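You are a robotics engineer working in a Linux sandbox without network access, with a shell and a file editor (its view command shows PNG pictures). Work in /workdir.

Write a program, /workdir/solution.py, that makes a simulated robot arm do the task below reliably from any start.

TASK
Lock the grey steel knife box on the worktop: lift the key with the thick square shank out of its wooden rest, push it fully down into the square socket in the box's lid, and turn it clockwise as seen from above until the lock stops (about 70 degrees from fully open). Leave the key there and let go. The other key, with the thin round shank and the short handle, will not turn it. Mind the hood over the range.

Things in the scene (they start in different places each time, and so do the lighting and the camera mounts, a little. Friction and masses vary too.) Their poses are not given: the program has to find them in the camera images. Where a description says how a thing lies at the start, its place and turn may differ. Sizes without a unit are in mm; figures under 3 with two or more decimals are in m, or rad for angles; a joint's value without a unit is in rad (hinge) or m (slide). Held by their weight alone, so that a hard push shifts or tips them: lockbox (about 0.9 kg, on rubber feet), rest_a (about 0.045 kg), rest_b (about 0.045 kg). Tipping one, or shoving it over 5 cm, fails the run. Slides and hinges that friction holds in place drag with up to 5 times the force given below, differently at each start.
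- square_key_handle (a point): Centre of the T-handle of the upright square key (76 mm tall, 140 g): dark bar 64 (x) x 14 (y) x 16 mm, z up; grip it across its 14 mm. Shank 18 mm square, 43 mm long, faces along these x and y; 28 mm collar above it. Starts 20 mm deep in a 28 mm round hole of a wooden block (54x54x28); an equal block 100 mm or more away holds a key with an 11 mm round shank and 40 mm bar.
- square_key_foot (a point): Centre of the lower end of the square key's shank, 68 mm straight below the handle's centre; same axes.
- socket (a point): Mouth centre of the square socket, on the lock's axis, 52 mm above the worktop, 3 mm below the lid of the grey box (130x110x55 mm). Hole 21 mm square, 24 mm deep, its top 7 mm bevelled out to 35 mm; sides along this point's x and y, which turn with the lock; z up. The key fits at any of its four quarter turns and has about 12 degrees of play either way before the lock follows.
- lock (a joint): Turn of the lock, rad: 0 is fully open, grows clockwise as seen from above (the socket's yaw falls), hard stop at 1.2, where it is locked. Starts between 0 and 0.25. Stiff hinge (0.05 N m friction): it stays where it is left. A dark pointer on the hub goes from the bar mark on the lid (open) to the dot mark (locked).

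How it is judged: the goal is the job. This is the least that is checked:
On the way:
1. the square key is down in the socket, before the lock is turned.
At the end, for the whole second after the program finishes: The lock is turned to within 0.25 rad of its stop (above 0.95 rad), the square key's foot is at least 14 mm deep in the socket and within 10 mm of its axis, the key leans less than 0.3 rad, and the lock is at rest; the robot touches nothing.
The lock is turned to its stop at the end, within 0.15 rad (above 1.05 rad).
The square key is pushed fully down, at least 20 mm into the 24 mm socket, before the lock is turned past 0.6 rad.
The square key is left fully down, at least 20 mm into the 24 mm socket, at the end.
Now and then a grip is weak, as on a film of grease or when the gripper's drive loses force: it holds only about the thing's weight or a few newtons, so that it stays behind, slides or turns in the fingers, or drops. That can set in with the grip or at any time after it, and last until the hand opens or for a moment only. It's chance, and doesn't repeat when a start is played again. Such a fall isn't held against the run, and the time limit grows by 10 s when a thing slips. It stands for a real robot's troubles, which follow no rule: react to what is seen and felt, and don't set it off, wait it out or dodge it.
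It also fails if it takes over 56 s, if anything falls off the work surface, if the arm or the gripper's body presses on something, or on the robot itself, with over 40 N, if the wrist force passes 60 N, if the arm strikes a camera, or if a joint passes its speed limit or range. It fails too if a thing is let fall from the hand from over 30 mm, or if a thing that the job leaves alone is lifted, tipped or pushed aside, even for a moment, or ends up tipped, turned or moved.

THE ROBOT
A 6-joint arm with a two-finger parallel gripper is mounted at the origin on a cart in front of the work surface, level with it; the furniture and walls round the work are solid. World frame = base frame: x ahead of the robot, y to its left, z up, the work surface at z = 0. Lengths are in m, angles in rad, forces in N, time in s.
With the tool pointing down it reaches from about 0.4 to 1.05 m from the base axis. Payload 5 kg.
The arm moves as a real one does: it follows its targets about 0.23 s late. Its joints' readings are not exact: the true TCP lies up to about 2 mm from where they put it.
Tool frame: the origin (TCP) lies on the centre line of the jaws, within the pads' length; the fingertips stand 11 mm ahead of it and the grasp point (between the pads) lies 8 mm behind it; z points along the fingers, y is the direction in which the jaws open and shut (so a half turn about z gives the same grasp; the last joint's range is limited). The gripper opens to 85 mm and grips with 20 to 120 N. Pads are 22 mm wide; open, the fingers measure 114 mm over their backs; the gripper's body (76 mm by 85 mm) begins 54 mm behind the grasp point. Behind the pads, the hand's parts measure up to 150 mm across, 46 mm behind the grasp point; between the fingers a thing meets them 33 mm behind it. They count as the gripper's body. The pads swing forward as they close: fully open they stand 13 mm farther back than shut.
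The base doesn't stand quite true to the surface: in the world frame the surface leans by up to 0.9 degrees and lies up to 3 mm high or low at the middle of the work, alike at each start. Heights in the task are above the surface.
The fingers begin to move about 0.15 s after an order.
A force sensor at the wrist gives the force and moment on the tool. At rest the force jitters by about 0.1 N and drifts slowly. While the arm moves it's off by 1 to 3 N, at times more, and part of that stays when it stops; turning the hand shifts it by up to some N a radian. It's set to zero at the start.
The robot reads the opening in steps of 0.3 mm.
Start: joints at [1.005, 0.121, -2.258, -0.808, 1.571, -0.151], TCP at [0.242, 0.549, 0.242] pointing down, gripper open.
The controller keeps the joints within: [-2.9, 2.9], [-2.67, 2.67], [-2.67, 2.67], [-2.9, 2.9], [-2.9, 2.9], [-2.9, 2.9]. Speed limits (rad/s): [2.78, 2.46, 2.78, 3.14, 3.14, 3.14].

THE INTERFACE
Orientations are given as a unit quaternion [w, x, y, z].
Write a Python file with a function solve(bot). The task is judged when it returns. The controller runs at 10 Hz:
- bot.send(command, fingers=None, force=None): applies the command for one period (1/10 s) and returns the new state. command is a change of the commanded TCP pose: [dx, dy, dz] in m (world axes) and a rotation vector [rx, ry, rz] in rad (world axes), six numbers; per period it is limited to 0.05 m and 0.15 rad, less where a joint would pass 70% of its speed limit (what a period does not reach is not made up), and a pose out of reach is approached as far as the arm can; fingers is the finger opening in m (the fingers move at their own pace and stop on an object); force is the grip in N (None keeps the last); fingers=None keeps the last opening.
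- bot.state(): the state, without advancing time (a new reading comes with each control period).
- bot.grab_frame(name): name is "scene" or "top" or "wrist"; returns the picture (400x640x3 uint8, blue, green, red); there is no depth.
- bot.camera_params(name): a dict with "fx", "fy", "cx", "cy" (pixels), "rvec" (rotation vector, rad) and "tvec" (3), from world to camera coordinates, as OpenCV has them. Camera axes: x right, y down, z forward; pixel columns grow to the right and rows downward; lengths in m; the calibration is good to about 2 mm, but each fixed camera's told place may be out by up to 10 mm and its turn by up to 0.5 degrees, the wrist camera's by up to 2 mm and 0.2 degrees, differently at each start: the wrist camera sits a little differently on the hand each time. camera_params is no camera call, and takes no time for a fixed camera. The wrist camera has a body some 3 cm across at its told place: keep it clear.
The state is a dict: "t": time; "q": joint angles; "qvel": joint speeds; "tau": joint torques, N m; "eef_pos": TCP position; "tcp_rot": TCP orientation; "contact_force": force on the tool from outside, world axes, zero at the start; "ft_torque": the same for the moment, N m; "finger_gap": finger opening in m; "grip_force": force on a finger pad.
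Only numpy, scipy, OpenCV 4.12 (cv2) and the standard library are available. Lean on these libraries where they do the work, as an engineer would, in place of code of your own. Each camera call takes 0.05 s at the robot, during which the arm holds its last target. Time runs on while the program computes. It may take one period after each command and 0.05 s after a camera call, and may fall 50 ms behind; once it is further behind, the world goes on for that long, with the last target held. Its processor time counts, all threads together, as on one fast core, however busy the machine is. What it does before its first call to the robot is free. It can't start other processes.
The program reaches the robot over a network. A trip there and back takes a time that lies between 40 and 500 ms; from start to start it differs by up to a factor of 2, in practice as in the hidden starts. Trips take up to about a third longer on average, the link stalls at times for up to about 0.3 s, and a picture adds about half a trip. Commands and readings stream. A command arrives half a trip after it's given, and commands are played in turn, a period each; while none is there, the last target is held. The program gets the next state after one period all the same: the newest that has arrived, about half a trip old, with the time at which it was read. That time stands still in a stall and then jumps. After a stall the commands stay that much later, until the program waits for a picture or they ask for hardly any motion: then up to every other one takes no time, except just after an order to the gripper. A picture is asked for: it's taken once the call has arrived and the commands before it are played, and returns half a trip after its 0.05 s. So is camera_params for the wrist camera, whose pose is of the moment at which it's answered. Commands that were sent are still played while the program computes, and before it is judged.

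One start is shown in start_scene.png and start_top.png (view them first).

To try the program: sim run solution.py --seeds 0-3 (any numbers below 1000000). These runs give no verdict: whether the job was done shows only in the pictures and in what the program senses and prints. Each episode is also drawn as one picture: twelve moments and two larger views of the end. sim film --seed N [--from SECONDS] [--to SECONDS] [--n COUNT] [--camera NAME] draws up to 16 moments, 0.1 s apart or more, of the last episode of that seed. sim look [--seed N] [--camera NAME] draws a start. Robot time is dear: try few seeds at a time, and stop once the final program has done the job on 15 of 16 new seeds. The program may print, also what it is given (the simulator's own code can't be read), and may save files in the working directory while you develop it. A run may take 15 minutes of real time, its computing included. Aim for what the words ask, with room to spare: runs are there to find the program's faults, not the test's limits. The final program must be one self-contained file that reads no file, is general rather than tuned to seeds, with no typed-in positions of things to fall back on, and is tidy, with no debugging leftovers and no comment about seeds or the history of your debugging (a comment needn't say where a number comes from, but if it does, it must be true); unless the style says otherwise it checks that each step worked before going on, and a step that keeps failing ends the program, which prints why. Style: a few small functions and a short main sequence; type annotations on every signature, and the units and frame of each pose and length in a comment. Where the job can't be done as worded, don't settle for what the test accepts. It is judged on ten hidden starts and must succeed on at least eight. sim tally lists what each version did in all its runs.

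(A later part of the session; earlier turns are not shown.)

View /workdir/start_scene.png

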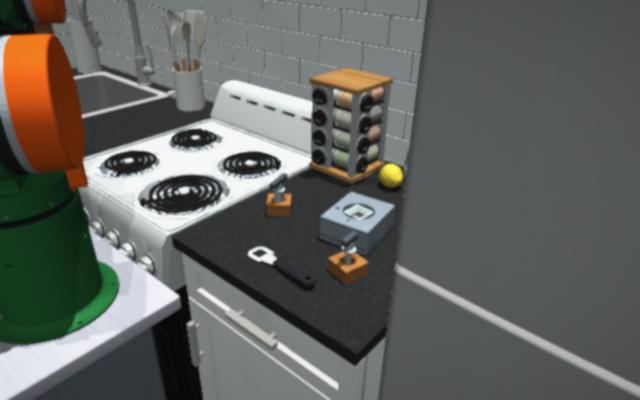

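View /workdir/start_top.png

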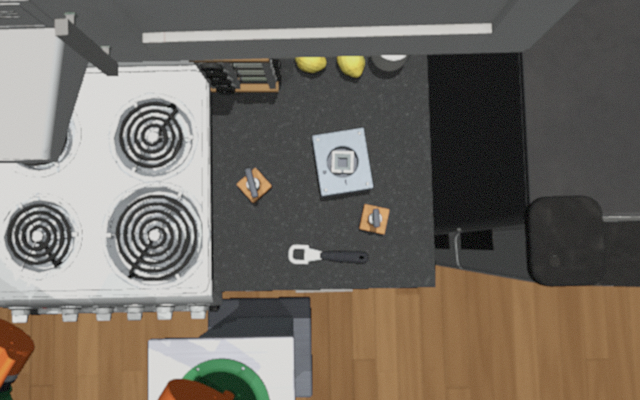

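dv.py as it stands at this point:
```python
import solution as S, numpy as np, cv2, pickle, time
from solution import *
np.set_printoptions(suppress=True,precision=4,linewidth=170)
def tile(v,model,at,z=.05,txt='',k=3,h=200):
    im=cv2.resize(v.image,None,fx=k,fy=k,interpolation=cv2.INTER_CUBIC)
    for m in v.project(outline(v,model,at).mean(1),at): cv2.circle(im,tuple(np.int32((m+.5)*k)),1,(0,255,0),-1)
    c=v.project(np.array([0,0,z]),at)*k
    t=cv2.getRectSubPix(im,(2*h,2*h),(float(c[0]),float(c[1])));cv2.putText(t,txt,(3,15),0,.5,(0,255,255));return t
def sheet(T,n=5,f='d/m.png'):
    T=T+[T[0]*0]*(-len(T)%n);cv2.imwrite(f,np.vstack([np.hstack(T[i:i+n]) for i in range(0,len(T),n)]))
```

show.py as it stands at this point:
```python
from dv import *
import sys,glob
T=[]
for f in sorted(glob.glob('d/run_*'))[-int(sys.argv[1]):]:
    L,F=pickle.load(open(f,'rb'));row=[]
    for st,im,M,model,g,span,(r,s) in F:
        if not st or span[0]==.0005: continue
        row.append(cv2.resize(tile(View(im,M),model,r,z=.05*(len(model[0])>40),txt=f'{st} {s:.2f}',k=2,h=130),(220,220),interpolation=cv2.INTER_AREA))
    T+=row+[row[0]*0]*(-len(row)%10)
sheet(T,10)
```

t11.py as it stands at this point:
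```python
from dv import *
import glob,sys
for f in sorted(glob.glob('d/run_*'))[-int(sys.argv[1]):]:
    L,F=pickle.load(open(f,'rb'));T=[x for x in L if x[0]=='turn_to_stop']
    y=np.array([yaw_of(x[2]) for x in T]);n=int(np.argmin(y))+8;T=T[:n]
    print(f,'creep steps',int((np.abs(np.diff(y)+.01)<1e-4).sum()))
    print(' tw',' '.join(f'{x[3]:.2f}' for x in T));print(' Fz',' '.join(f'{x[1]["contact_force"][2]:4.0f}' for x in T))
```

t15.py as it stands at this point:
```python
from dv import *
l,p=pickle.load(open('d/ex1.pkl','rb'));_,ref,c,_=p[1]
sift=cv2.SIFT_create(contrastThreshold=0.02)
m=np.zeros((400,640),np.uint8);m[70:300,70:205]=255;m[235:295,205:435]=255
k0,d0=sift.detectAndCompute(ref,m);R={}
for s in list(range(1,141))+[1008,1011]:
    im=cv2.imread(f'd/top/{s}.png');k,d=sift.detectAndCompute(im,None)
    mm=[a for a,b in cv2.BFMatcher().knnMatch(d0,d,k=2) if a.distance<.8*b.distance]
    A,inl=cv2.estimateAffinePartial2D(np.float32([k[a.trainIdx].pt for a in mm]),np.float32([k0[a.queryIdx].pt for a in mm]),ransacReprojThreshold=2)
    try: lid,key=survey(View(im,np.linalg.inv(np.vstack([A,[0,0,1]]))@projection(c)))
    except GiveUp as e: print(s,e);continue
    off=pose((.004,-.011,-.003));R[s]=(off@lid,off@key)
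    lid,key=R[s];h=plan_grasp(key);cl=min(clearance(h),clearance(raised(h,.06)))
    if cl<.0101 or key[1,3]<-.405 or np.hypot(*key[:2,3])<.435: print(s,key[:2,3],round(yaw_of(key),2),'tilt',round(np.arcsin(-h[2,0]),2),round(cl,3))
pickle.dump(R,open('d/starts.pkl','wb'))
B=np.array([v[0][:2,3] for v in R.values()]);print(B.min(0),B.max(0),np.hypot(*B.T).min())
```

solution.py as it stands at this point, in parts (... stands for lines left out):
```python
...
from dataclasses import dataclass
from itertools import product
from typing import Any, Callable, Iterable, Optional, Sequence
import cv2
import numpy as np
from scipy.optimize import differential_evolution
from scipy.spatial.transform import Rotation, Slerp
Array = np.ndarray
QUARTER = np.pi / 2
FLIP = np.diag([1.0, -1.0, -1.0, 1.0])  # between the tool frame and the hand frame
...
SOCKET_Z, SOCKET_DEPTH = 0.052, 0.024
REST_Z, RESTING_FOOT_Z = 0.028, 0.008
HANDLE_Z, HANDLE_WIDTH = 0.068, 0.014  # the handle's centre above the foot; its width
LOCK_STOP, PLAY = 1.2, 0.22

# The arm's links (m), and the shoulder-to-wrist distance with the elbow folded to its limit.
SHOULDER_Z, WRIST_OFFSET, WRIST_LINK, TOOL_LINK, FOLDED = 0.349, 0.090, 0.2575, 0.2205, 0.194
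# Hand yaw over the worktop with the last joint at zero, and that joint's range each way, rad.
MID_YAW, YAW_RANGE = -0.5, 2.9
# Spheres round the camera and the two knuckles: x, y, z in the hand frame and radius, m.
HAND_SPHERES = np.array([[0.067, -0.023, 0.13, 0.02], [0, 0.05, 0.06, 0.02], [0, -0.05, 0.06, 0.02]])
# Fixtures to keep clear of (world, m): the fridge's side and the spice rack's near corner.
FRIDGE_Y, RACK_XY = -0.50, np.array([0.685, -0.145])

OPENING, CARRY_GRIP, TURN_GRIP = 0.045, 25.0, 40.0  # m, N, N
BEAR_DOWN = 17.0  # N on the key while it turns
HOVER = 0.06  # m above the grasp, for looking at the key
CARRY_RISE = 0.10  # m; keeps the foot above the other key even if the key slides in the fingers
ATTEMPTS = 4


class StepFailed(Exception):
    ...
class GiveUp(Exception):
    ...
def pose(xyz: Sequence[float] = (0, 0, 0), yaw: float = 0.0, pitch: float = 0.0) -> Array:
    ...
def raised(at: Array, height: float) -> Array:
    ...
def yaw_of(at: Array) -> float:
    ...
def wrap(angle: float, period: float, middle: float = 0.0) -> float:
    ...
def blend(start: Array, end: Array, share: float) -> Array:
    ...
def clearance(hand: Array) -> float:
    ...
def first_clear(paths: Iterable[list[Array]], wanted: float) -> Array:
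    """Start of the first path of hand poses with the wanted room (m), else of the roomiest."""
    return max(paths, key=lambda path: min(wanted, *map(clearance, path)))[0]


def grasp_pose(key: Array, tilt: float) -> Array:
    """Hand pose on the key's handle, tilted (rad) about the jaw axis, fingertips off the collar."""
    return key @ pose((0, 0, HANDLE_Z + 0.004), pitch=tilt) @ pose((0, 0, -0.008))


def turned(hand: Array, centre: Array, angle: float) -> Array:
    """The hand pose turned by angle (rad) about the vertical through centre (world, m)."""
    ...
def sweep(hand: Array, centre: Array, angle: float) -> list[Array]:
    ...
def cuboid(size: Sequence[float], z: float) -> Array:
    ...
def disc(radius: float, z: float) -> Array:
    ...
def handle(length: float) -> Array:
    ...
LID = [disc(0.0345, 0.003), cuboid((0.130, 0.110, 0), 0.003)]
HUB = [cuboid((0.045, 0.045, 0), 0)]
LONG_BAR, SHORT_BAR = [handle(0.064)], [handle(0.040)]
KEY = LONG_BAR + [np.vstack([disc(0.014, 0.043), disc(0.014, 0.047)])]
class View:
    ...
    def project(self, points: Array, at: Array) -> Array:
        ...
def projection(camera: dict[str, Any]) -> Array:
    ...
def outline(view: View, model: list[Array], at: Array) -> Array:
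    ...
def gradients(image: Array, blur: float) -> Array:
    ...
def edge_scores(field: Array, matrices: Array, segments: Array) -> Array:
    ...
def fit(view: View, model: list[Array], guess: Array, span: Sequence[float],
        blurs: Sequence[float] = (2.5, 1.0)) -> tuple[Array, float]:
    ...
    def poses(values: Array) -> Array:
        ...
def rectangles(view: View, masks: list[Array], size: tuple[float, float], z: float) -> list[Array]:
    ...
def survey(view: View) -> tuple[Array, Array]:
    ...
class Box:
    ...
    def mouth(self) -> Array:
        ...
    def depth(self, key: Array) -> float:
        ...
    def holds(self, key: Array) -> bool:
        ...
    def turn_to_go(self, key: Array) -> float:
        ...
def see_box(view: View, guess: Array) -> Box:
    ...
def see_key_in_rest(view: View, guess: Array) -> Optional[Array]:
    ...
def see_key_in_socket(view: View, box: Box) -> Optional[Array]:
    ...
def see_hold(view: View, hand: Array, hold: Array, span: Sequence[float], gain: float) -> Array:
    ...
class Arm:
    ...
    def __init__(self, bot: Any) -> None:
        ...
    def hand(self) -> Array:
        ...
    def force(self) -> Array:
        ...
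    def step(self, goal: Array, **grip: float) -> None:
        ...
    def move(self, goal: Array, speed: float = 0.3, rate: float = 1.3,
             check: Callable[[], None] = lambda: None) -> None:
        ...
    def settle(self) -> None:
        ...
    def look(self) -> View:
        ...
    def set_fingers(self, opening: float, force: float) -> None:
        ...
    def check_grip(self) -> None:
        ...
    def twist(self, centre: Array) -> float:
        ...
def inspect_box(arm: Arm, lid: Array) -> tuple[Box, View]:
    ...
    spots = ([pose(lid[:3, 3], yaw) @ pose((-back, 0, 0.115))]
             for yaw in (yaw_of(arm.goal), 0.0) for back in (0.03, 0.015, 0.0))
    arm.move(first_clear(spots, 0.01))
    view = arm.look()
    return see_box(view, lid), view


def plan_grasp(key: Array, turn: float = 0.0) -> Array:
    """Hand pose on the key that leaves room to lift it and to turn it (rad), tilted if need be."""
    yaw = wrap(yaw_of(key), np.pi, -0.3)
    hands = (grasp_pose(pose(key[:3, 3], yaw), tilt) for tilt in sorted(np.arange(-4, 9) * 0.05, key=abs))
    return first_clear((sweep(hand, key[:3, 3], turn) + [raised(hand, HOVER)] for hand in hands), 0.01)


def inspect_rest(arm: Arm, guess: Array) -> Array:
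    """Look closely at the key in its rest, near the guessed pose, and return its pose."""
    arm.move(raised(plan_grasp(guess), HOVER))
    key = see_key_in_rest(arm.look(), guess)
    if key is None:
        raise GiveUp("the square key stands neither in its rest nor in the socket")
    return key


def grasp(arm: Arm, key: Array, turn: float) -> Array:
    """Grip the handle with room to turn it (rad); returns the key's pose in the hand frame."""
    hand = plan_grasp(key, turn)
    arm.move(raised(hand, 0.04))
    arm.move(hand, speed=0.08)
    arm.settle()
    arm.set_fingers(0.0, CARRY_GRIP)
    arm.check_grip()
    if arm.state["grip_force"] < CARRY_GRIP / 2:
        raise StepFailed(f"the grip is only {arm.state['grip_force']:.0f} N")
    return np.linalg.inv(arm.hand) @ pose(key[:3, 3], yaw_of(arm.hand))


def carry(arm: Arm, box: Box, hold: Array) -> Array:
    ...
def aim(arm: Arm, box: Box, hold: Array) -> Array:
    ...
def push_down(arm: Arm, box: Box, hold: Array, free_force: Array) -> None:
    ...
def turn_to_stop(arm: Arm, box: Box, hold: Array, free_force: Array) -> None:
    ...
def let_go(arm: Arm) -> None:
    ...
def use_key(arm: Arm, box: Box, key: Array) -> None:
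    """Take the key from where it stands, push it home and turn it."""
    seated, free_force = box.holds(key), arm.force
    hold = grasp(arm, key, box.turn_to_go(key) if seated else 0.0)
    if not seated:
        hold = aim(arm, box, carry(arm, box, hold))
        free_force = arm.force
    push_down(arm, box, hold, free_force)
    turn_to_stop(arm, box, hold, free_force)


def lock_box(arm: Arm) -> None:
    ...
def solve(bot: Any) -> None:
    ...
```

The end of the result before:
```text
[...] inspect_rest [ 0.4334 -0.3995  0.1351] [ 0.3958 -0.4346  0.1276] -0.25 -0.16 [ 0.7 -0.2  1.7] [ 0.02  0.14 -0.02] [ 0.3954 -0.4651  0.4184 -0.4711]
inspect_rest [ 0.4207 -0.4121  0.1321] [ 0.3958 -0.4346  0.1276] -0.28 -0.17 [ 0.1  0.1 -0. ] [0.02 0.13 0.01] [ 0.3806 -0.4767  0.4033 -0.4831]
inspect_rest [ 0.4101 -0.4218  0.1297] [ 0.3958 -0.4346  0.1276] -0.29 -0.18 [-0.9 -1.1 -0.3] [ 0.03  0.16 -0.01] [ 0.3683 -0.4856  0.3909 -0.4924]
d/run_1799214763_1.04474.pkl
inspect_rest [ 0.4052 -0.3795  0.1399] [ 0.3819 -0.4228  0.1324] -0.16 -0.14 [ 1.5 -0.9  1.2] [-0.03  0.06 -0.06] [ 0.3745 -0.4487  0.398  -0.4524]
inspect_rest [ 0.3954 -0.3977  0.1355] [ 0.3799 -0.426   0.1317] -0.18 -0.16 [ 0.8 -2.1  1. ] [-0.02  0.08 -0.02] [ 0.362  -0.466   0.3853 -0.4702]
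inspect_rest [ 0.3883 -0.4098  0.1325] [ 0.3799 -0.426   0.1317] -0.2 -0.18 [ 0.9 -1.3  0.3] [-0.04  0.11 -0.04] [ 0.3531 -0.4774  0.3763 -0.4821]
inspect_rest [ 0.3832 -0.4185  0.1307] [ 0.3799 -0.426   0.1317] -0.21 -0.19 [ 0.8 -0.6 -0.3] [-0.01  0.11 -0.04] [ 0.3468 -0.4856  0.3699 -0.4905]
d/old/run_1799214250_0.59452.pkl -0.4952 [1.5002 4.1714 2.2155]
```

```bash
cd /workdir; python - <<'E'
s=open('solution.py').read()
def rep(a,b,n=1):
    global s
    assert s.count(a)==n,a
    s=s.replace(a,b)
rep('''# Spheres round the camera and the two knuckles: x, y, z in the hand frame and radius, m.
HAND_SPHERES = np.array([[0.067, -0.023, 0.13, 0.02], [0, 0.05, 0.06, 0.02], [0, -0.05, 0.06, 0.02]])
''','''# Spheres round the camera, the gripper's body, the wrist and the knuckles' corners:
# x, y, z in the hand frame and radius, m.
HAND_SPHERES = np.array([[0.067, -0.023, 0.13, 0.02], [0, 0, 0.08, 0.047], [0, 0, 0.24, 0.05]]
                        + [[x, y, 0.054, 0.003] for x in (-0.012, 0.012) for y in (-0.07, 0.07)])
''')
rep("FRIDGE_Y, RACK_XY = -0.50,","FRIDGE_Y, RACK_XY = -0.495,")
rep("0.045, 25.0, 40.0","0.052, 25.0, 40.0")
a=s.index("def plan_grasp");b=s.index("def inspect_rest")
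s=s[:a]+'''def plan_grasp(key: Array, turn: Optional[float] = None) -> Array:
    """Hand pose on the key with room to lift it, or to turn it in the socket by turn (rad).

    The hand tilts if need be. It may also stand askew to a key that is to be lifted:
    the closing fingers spin that key into line in its round hole.
    """
    yaw = wrap(yaw_of(key), np.pi, -0.3)
    skews = (0.0, 0.25, -0.25, 0.5, -0.5, 0.7, -0.7) if turn is None else (0.0,)
    tilts = np.arange(-5, 9) * 0.05
    options = sorted(product(skews, tilts), key=lambda option: 0.5 * abs(option[0]) + abs(option[1]))
    hands = (grasp_pose(pose(key[:3, 3], yaw + skew), tilt) for skew, tilt in options)
    if turn is None:
        return first_clear(([hand, raised(hand, HOVER)] for hand in hands), 0.01)
    return first_clear((sweep(hand, key[:3, 3], turn) for hand in hands), 0.01)


'''+s[b:]
rep('''def grasp(arm: Arm, key: Array, turn: float) -> Array:
    """Grip the handle with room to turn it (rad); returns the key's pose in the hand frame."""
    hand = plan_grasp(key, turn)
''','''def grasp(arm: Arm, key: Array, hand: Array) -> Array:
    """Grip the key's handle from this hand pose; returns the key's pose in the hand frame."""
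''')
rep("grasp(arm, key, box.turn_to_go(key) if seated else 0.0)","grasp(arm, key, plan_grasp(key, box.turn_to_go(key) if seated else None))")
rep('''    """Start of the first path of hand poses with the wanted room (m), else of the roomiest."""
    return max(paths, key=lambda path: min(wanted, *map(clearance, path)))[0]
''','''    """Start of the first path of hand poses with the wanted room (m), else of the roomiest."""
    rated = []
    for path in paths:
        rated.append((min(map(clearance, path)), path[0]))
        if rated[-1][0] >= wanted:
            break
    room, start = max(rated, key=lambda item: item[0])
    if room < -0.002:
        raise GiveUp("there is no room for the hand")
    return start
''')
open('solution.py','w').write(s)
E
cat > t17.py <<'E'
from dv import *
R=pickle.load(open('d/starts.pkl','rb'))
def info(key):
    t=time.process_time()
    try:h=plan_grasp(key)
    except GiveUp: return None,0,0,-1,0
    return h,round(wrap(yaw_of(h)-yaw_of(key),np.pi),2),round(float(np.arcsin(-h[2,0])),2),round(min(clearance(h),clearance(raised(h,.06))),3),round(time.process_time()-t,2)
for s,(lid,key) in R.items():
    h,sk,ti,cl,t=info(key);hold=np.linalg.inv(h)@pose(key[:3,3],yaw_of(h));mouth=lid[:3,3];w=[]
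    for lock in(0,.25):
        hs=[pose(mouth,yaw_of(lid)-lock+n*QUARTER)@np.linalg.inv(hold) for n in(0,1,-1)]
        g=first_clear((sweep(x,mouth,1.42) for x in hs),.015);up=raised(h,.1);g2=raised(g,up[2,3]-g[2,3])
        w+=[min(map(clearance,sweep(g,mouth,1.42))),min(clearance(blend(up,g2,u)) for u in np.linspace(0,1,12))]
    v=pose(mouth+(-.03,0,.115));w.append(min(clearance(blend(v,raised(h,.06),u)) for u in np.linspace(0,1,12)))
    if sk or abs(ti)>.15 or min(w)<.01: print(s,key[:2,3],round(yaw_of(key),2),'skew',sk,'tilt',ti,cl,t,np.round(w,3))
for y in(-.425,-.436):
    print([info(pose((.39,y,.007),a))[1:4] for a in np.arange(-1,1.1,.2)])
print([info(pose((.415,-.06,.003),a))[1:4] for a in np.arange(-1,1.1,.25)])
E
OMP_NUM_THREADS=1 python t17.py
```

```text
3 [ 0.4207 -0.0944] -0.64 skew 0.0 tilt 0.2 0.015 0.0 [0.06  0.032 0.062 0.032 0.02 ]
6 [ 0.4486 -0.421 ] -0.33 skew -0.25 tilt -0.2 0.011 0.0 [0.075 0.011 0.075 0.011 0.011]
7 [ 0.4215 -0.045 ] 1.0 skew 0.0 tilt 0.4 0.012 0.01 [ 0.019 -0.014  0.022 -0.013  0.012]
19 [ 0.4062 -0.211 ] 0.0 skew 0.0 tilt 0.1 0.018 0.0 [0.012 0.024 0.009 0.009 0.018]
41 [ 0.3683 -0.4206] 0.6 skew 0.25 tilt -0.0 0.016 0.0 [0.074 0.016 0.078 0.016 0.016]
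46 [ 0.424  -0.0844] -0.53 skew 0.0 tilt 0.2 0.018 0.0 [0.063 0.035 0.065 0.035 0.023]
63 [ 0.4147 -0.0825] 0.01 skew 0.0 tilt 0.25 0.021 0.0 [0.021 0.014 0.035 0.018 0.028]
64 [ 0.5187 -0.4166] 0.42 skew 0.25 tilt -0.0 0.013 0.0 [0.081 0.013 0.081 0.013 0.013]
72 [ 0.406  -0.1185] 0.39 skew 0.0 tilt 0.25 0.01 0.0 [0.035 0.024 0.035 0.024 0.013]
78 [ 0.4174 -0.0342] 0.46 skew 0.0 tilt 0.3 0.021 0.0 [0.035 0.035 0.027 0.038 0.027]
129 [ 0.5018 -0.2599] 0.44 skew 0.0 tilt -0.0 0.093 0.0 [0.034 0.037 0.034 0.037 0.007]
130 [ 0.3512 -0.4206] -0.61 skew 0.0 tilt -0.2 0.012 0.0 [0.059 0.012 0.058 0.012 0.012]
1008 [ 0.3753 -0.4243] -0.23 skew -0.5 tilt -0.25 0.01 0.01 [0.04 0.01 0.04 0.01 0.01]
1011 [ 0.396  -0.4339] -0.32 skew -0.5 tilt -0.25 0.0 0.01 [0.051 0.    0.051 0.    0.   ]
[(-0.5, -0.25, 0.014), (-0.5, -0.25, 0.01), (-0.7, -0.25, 0.01), (-0.25, -0.25, 0.011), (-0.5, -0.25, 0.01), (0.7, 0.15, 0.01), (0.7, -0.0, 0.014), (0.5, -0.0, 0.014), (0.25, -0.0, 0.012), (0.0, 0.05, 0.011), (0.0, -0.0, 0.019)]
[(-0.7, -0.25, 0.008), (-0.7, -0.25, 0.003), (-0.7, -0.25, -0.001), (-0.25, -0.25, -0.0), (-0.5, -0.25, -0.001), (0.7, 0.4, 0.007), (0.7, 0.2, 0.01), (0.7, 0.05, 0.015), (0.5, 0.05, 0.015), (0.25, 0.05, 0.013), (0.0, 0.05, 0.01)]
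[(0.0, 0.3, 0.011), (0.0, 0.25, 0.01), (0.0, 0.25, 0.017), (0.0, 0.25, 0.019), (0.0, 0.25, 0.019), (0.0, 0.25, 0.014), (0.0, 0.3, 0.018), (0.0, 0.35, 0.015), (-0.25, 0.35, 0.015)]
```

```bash
cd /workdir; sed -i 's/tilts = np.arange(-5, 9) \* 0.05/tilts = np.arange(-7, 9) * 0.05/' solution.py; OMP_NUM_THREADS=1 python t17.py | tail -6; mv d/run_* d/old; cat solution.py harness.txt > dev.py; sim run dev.py --seeds 1008,1011,41 | grep -v drawn; python show.py 3; python t11.py 3; sim tally | tail -2
```

View /workdir/d/m.png

```text
130 [ 0.3512 -0.4206] -0.61 skew 0.0 tilt -0.2 0.012 0.0 [0.059 0.012 0.058 0.012 0.012]
1008 [ 0.3753 -0.4243] -0.23 skew -0.5 tilt -0.25 0.01 0.01 [0.04 0.01 0.04 0.01 0.01]
1011 [ 0.396  -0.4339] -0.32 skew -0.7 tilt -0.35 0.011 0.01 [0.051 0.011 0.044 0.011 0.011]
[(0.0, -0.3, 0.014), (0.0, -0.3, 0.014), (0.0, -0.3, 0.01), (-0.25, -0.25, 0.011), (-0.5, -0.25, 0.01), (0.7, 0.15, 0.01), (0.7, -0.0, 0.014), (0.5, -0.0, 0.014), (0.25, -0.0, 0.012), (0.0, 0.05, 0.011), (0.0, -0.0, 0.019)]
[(-0.25, -0.35, 0.012), (-0.5, -0.35, 0.013), (-0.7, -0.35, 0.013), (-0.7, -0.35, 0.01), (-0.7, -0.35, 0.008), (0.7, 0.4, 0.007), (0.7, 0.2, 0.01), (0.7, 0.05, 0.015), (0.5, 0.05, 0.015), (0.25, 0.05, 0.013), (0.0, 0.05, 0.01)]
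[(0.0, 0.3, 0.011), (0.0, 0.25, 0.01), (0.0, 0.25, 0.017), (0.0, 0.25, 0.019), (0.0, 0.25, 0.019), (0.0, 0.25, 0.014), (0.0, 0.3, 0.018), (0.0, 0.35, 0.015), (-0.25, 0.35, 0.015)]
seed 1008: ran (30.7 s, 0.59 s of it while the program computed)
  peaks (forces smoothed over 0.04 s; joint_speed as a share of its limit): {'wrist_N': 26.16, 'joint_speed': 0.44}
  printed:
    4.9 inspect_box [ 0.4682 -0.2544  0.0514] yaw 0.287 lock 0.190
    7.2 inspect_rest [ 0.3771 -0.4239  0.0067] yaw -0.23
    9.7 grasp [-17.9   0.1 -61.8] tilt 0.248 yaw -0.73
    13.6 carry [-17.4   1.6 -61.9] tilt 0.248 yaw 0.09
    15.2 aim [-17.4   1.6 -61.9] tilt 0.248 yaw 0.10
    19.6 push_down depth 27.2 F [-0.9  2.  12.1]
    25.0 turn_to_stop twist med 0.21 max 0.43 Fmax [10.  7. 26.]
    29.1 inspect_box [ 0.4677 -0.2541  0.0507] yaw 0.281 lock 1.202
    locked: the lock stands at 1.20 rad with the key in it
    scores 0.54 0.57 0.77 0.60 0.76 0.45 0.44 0.38 0.60 0.47 0.58 0.48
seed 1011: ran (33.57 s, 0.69 s of it while the program computed)
  peaks (forces smoothed over 0.04 s; joint_speed as a share of its limit): {'wrist_N': 28.55, 'joint_speed': 0.3}
  printed:
    4.8 inspect_box [ 0.5645 -0.2286  0.0478] yaw -0.256 lock 0.184
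    7.5 inspect_rest [ 0.3947 -0.4321  0.0034] yaw -0.33
    10.2 grasp [-26.1   0.3 -60.2] tilt 0.346 yaw -0.83
    14.5 carry [-24.    2.3 -61. ] tilt 0.346 yaw -0.44
    16.1 aim [-24.    2.3 -61. ] tilt 0.346 yaw -0.44
    21.2 push_down depth 27.6 F [-1.4  2.6 12.3]
    27.8 turn_to_stop twist med 0.28 max 0.62 Fmax [12.  6. 27.]
    32.0 inspect_box [ 0.5631 -0.2263  0.0487] yaw -0.296 lock 1.201
    locked: the lock stands at 1.20 rad with the key in it
    scores 0.58 0.63 0.76 0.37 0.70 0.57 0.57 0.41 0.61 0.50 0.56 0.51
seed 41: ran (30.57 s, 0.61 s of it while the program computed)
  peaks (forces smoothed over 0.04 s; joint_speed as a share of its limit): {'wrist_N': 27.75, 'joint_speed': 0.36}
  printed:
    4.6 inspect_box [ 0.5229 -0.1431  0.0495] yaw 0.190 lock 0.150
    7.4 inspect_rest [ 0.3696 -0.4218  0.0085] yaw 0.59
    9.9 grasp [  0.2   0.1 -64. ] tilt -0.000 yaw 0.84
    14.5 carry [  0.8  -0.2 -64. ] tilt -0.000 yaw 0.04
    16.0 aim [  0.8  -0.2 -64. ] tilt -0.000 yaw 0.04
    20.1 push_down depth 25.4 F [-2.7  1.8 17.3]
    25.5 turn_to_stop twist med 0.09 max 0.34 Fmax [ 9.  4. 26.]
    29.0 inspect_box [ 0.5228 -0.1411  0.0492] yaw 0.190 lock 1.208
    locked: the lock stands at 1.21 rad with the key in it
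    scores 0.63 0.67 0.78 0.83 0.83 0.55 0.54 0.47 0.59 0.48 0.66 0.55
3 run
d/run_1799214831_0.64249.pkl creep steps 0
 tw -0.02 0.02 0.01 0.03 0.06 0.11 0.13 0.16 0.18 0.20 0.23 0.21 0.20 0.20 0.21 0.20 0.19 0.21 0.20 0.21 0.20 0.19 0.22 0.18 0.21 0.20 0.21 0.21 0.19 0.18 0.21 0.22 0.20 0.20 0.22 0.20 0.21 0.22 0.21 0.20 0.21 0.22 0.20 0.21 0.21 0.21 0.24 0.26 0.30 0.35 0.41 0.43 0.34 0.12 0.02 0.05 0.04
 Fz   21   20   12    5    3    7   17   19   18   18   16   15   15   16   17   18   21   24   26   25   24   23   21   19   19   23   23   19   16   13   12   11   11   12   13   14   15   16   17   17   17   17   17   17   17   17   16   16   16   16   16   14   10   -4   -2   -0   -1
d/run_1799214832_0.39400.pkl creep steps 0
 tw -0.01 -0.01 0.01 0.01 0.01 0.00 0.01 0.02 0.03 0.06 0.11 0.10 0.09 0.09 0.09 0.09 0.10 0.08 0.10 0.08 0.10 0.09 0.09 0.09 0.10 0.09 0.09 0.10 0.09 0.09 0.09 0.10 0.10 0.10 0.08 0.07 0.09 0.09 0.08 0.09 0.11 0.09 0.08 0.10 0.08 0.10 0.08 0.17 0.21 0.27 0.31 0.34 0.28 0.09 0.03 0.01 0.02
 Fz   24   22   18   12   10    9    9    9    9    9    9    8    8    7    9   10   12   13   15   16   17   18   18   18   16   15   14   13   13   15   16   18   18   17   19   19   20   20   21   22   22   24   25   26   25   22   20   18   16   15   14   14   12    5   -2   -2   -2
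d/run_1799214835_0.48509.pkl creep steps 0
 tw 0.04 0.06 0.05 0.03 0.06 0.02 0.02 0.11 0.12 0.13 0.09 0.12 0.13 0.15 0.16 0.15 0.19 0.20 0.20 0.24 0.31 0.32 0.31 0.36 0.35 0.31 0.34 0.34 0.37 0.35 0.36 0.37 0.34 0.37 0.33 0.30 0.32 0.33 0.30 0.31 0.30 0.28 0.28 0.27 0.27 0.27 0.24 0.25 0.25 0.25 0.25 0.25 0.27 0.27 0.30 0.32 0.28 0.33 0.32 0.32 0.38 0.43 0.49 0.53 0.57 0.62 0.53 0.12 0.07
 Fz   17   23   27   25   17    8    8    7    8   10    9    9   10   10   11   13   14   16   17   18   18   20   20   21   21   21   20   18   16   15   14   13   13    9    7    6    6    7    5    8   13   16   18   20   22   23   24   24   23   23   21   20   19   17   16   15   14   13   12   12   13   13   13   14   14   14    7   -5   -1
version 15, dev.py: 3 runs, on seeds 41,1008,1011; peak wrist force 29 N, highest fall 0 mm, largest shift of a thing to be left alone 0 mm
The program as it stands hasn't run.
```

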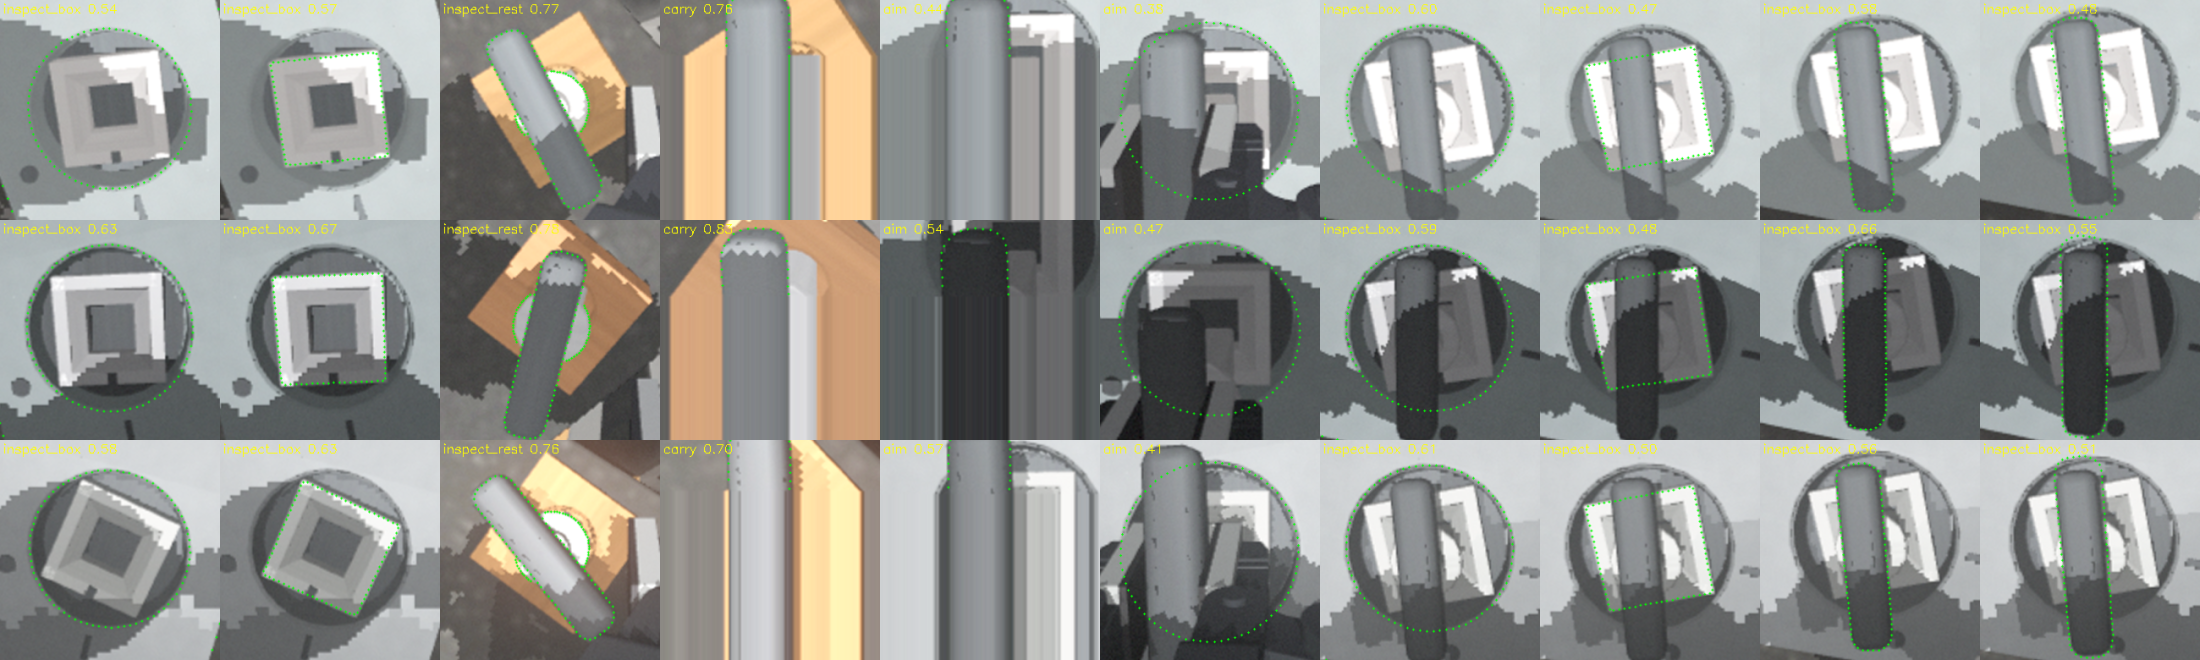

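```bash
cd /workdir; sim run solution.py --seeds 2000-2007 | grep -v "drawn\|printed:"
```

```text
seed 2000: ran (31.58 s, 0.57 s of it while the program computed)
  peaks (forces smoothed over 0.04 s; joint_speed as a share of its limit): {'wrist_N': 24.75, 'joint_speed': 0.3}
    locked: the lock stands at 1.20 rad with the key in it
seed 2001: ran (29.82 s, 0.64 s of it while the program computed)
  peaks (forces smoothed over 0.04 s; joint_speed as a share of its limit): {'wrist_N': 17.31, 'joint_speed': 0.3}
    locked: the lock stands at 1.21 rad with the key in it
seed 2002: ran (28.72 s, 0.63 s of it while the program computed)
  peaks (forces smoothed over 0.04 s; joint_speed as a share of its limit): {'wrist_N': 21.76, 'joint_speed': 0.3}
    locked: the lock stands at 1.20 rad with the key in it
seed 2003: ran (29.87 s, 0.62 s of it while the program computed)
  peaks (forces smoothed over 0.04 s; joint_speed as a share of its limit): {'wrist_N': 27.54, 'joint_speed': 0.3}
    locked: the lock stands at 1.21 rad with the key in it
seed 2004: ran (28.92 s, 0.61 s of it while the program computed)
  peaks (forces smoothed over 0.04 s; joint_speed as a share of its limit): {'wrist_N': 21.02, 'joint_speed': 0.3}
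    locked: the lock stands at 1.21 rad with the key in it
seed 2005: ran (31.5 s, 0.66 s of it while the program computed)
  peaks (forces smoothed over 0.04 s; joint_speed as a share of its limit): {'wrist_N': 34.4, 'joint_speed': 0.31}
    locked: the lock stands at 1.20 rad with the key in it
seed 2006: ran (30.35 s, 0.62 s of it while the program computed)
  peaks (forces smoothed over 0.04 s; joint_speed as a share of its limit): {'wrist_N': 26.79, 'joint_speed': 0.31}
    locked: the lock stands at 1.20 rad with the key in it
seed 2007: ran (31.64 s, 0.62 s of it while the program computed)
  peaks (forces smoothed over 0.04 s; joint_speed as a share of its limit): {'wrist_N': 25.25, 'joint_speed': 0.3}
    locked: the lock stands at 1.21 rad with the key in it
8 run
```

```bash
cd /workdir; sim run solution.py --seeds 2008-2015 | grep -v "drawn\|printed:"; sim tally | tail -2; python -c "
import cv2,numpy as np,glob
T=[]
for s in range(2000,2016):
    im=cv2.imread(glob.glob(f'pics/film_*_{s}.png')[0])[675:,:600];im=cv2.resize(im,(480,360),interpolation=cv2.INTER_AREA);cv2.putText(im,str(s),(5,40),0,.7,(0,255,255),2);T.append(im)
cv2.imwrite('d/m.png',np.vstack([np.hstack(T[i:i+4]) for i in range(0,16,4)]))"; wc -l solution.py; tail -48 solution.py
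```

View /workdir/d/m.png

```text
seed 2008: ran (30.77 s, 0.65 s of it while the program computed)
  peaks (forces smoothed over 0.04 s; joint_speed as a share of its limit): {'wrist_N': 28.89, 'joint_speed': 0.3}
    locked: the lock stands at 1.20 rad with the key in it
seed 2009: ran (29.91 s, 0.64 s of it while the program computed)
  peaks (forces smoothed over 0.04 s; joint_speed as a share of its limit): {'wrist_N': 21.15, 'joint_speed': 0.3}
    locked: the lock stands at 1.19 rad with the key in it
seed 2010: ran (30.08 s, 0.68 s of it while the program computed)
  peaks (forces smoothed over 0.04 s; joint_speed as a share of its limit): {'wrist_N': 21.1, 'joint_speed': 0.42}
    locked: the lock stands at 1.20 rad with the key in it
seed 2011: ran (29.34 s, 0.64 s of it while the program computed)
  peaks (forces smoothed over 0.04 s; joint_speed as a share of its limit): {'wrist_N': 24.76, 'joint_speed': 0.4}
    locked: the lock stands at 1.20 rad with the key in it
seed 2012: ran (52.01 s, 1.15 s of it while the program computed)
  peaks (forces smoothed over 0.04 s; joint_speed as a share of its limit): {'wrist_N': 19.45, 'joint_speed': 0.3}
    at 12.0 s: the handle is not held (finger gap 0.0 mm)
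    at 22.6 s: the handle is not held (finger gap 0.0 mm)
    locked: the lock stands at 1.20 rad with the key in it
seed 2013: ran (30.09 s, 0.68 s of it while the program computed)
  peaks (forces smoothed over 0.04 s; joint_speed as a share of its limit): {'wrist_N': 22.64, 'joint_speed': 0.3}
    locked: the lock stands at 1.20 rad with the key in it
seed 2014: ran (29.31 s, 0.64 s of it while the program computed)
  peaks (forces smoothed over 0.04 s; joint_speed as a share of its limit): {'wrist_N': 21.6, 'joint_speed': 0.3}
    locked: the lock stands at 1.20 rad with the key in it
seed 2015: ran (29.47 s, 0.65 s of it while the program computed)
  peaks (forces smoothed over 0.04 s; joint_speed as a share of its limit): {'wrist_N': 20.44, 'joint_speed': 0.3}
    locked: the lock stands at 1.20 rad with the key in it
8 run
version 15, dev.py: 3 runs, on seeds 41,1008,1011; peak wrist force 29 N, highest fall 0 mm, largest shift of a thing to be left alone 0 mm
version 16, solution.py as it stands: 16 runs, on seeds 2000-2015; peak wrist force 34 N, highest fall 0 mm, largest shift of a thing to be left alone 1 mm
583 solution.py
def let_go(arm: Arm) -> None:
    """Open the fingers and rise clear of the key."""
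    arm.settle()
    arm.set_fingers(OPENING, CARRY_GRIP)
    arm.move(raised(arm.goal, max(0.15 - arm.goal[2, 3], 0.0)), speed=0.15)


def use_key(arm: Arm, box: Box, key: Array) -> None:
    """Take the key from where it stands, push it home and turn it."""
    seated, free_force = box.holds(key), arm.force
    hold = grasp(arm, key, plan_grasp(key, box.turn_to_go(key) if seated else None))
    if not seated:
        hold = aim(arm, box, carry(arm, box, hold))
        free_force = arm.force
    push_down(arm, box, hold, free_force)
    turn_to_stop(arm, box, hold, free_force)


def lock_box(arm: Arm) -> None:
    """Find the things, then use the key until the wrist camera shows the box locked."""
    lid, key = survey(View(arm.bot.grab_frame("top"), projection(arm.bot.camera_params("top"))))
    arm.step(arm.goal, fingers=OPENING)
    arm.move(pose((0.5, 0.0, 0.17)), speed=0.5)  # world, m: low and near the base, clear of the hood
    box, _ = inspect_box(arm, lid)
    key = in_rest = inspect_rest(arm, pose(box.mouth - lid[:3, 3]) @ key)  # less the overhead error
    for _ in range(ATTEMPTS):
        try:
            use_key(arm, box, key)
        except StepFailed as why:
            print(f"at {arm.state['t']:.1f} s: {why}")
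        let_go(arm)
        box, view = inspect_box(arm, box.lid)
        key = see_key_in_socket(view, box)
        if key is None:
            key = inspect_rest(arm, in_rest)
        elif box.holds(key) and box.lock > LOCK_STOP - 0.05:
            print(f"locked: the lock stands at {box.lock:.2f} rad with the key in it")
            return
    raise GiveUp(f"the box is not locked after {ATTEMPTS} attempts")


def solve(bot: Any) -> None:
    """Do the job, or print why it cannot be done."""
    cv2.setNumThreads(1)
    try:
        lock_box(Arm(bot))
    except GiveUp as why:
        print(f"stopped: {why}")
```

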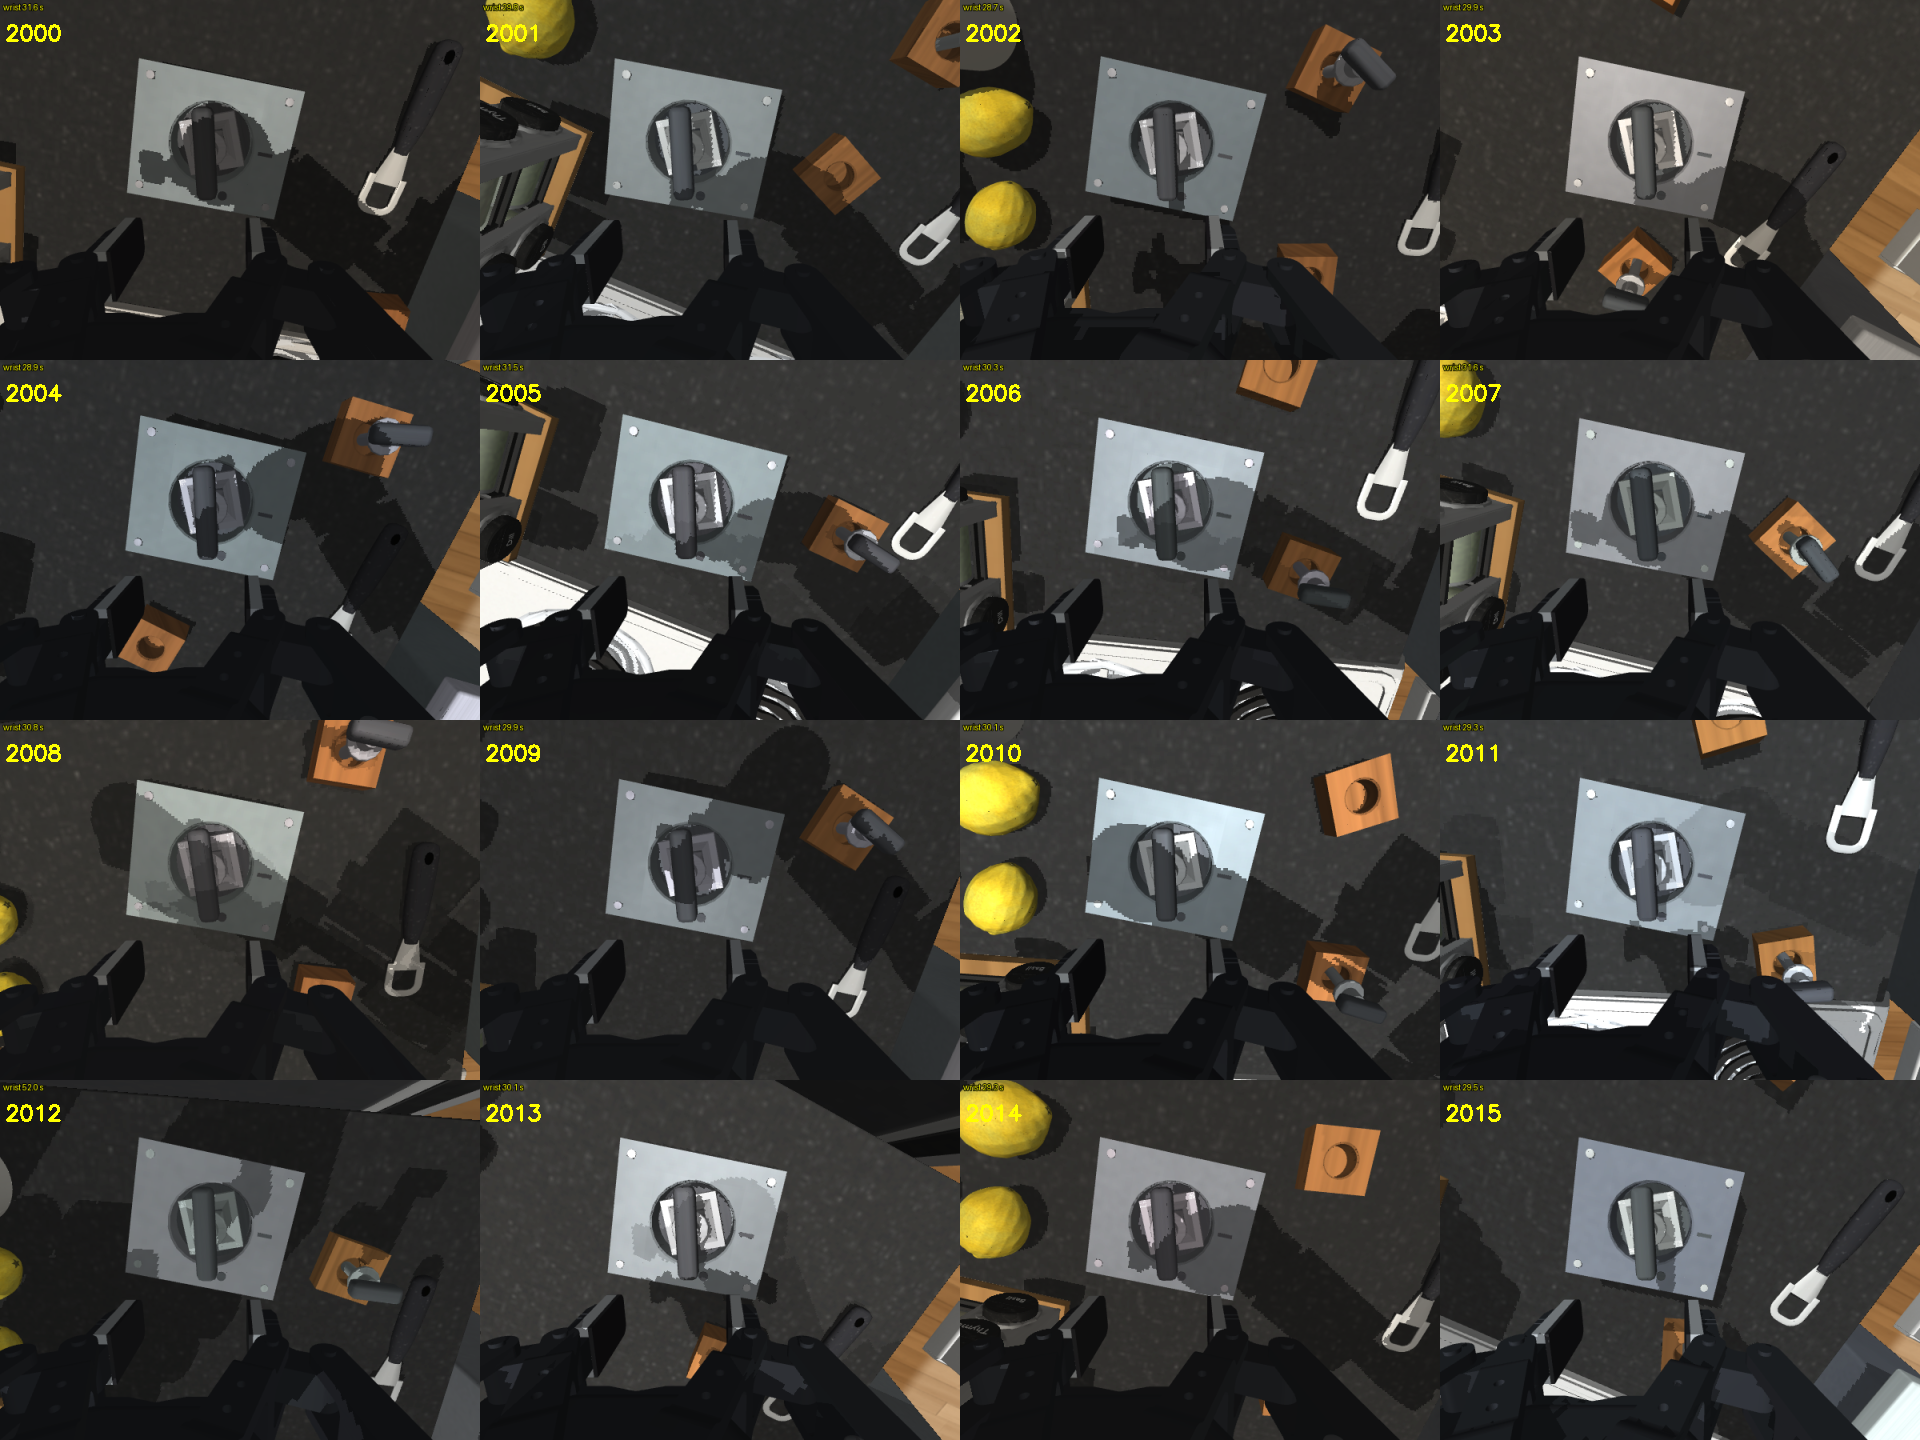

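```bash
cd /workdir; f=$(sim film --seed 2012 --from 10 --to 13 --n 12 --camera wrist | awk '{print $NF}'); cp $f d/m.png; rm -f dev.py probe.py vis.py dv.py show.py t[0-9]*.py harness.txt emu.txt; rm -rf __pycache__; ls
```

View /workdir/d/m.png

```text
d
pics
solution.py
start_scene.png
start_top.png
```

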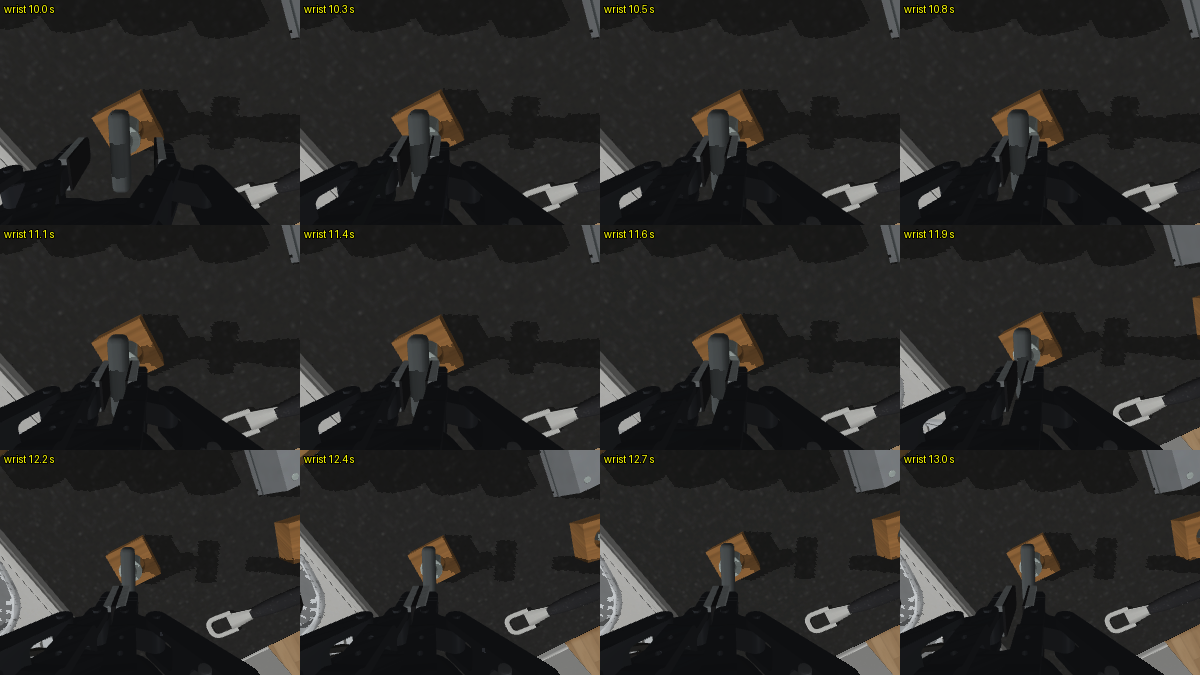

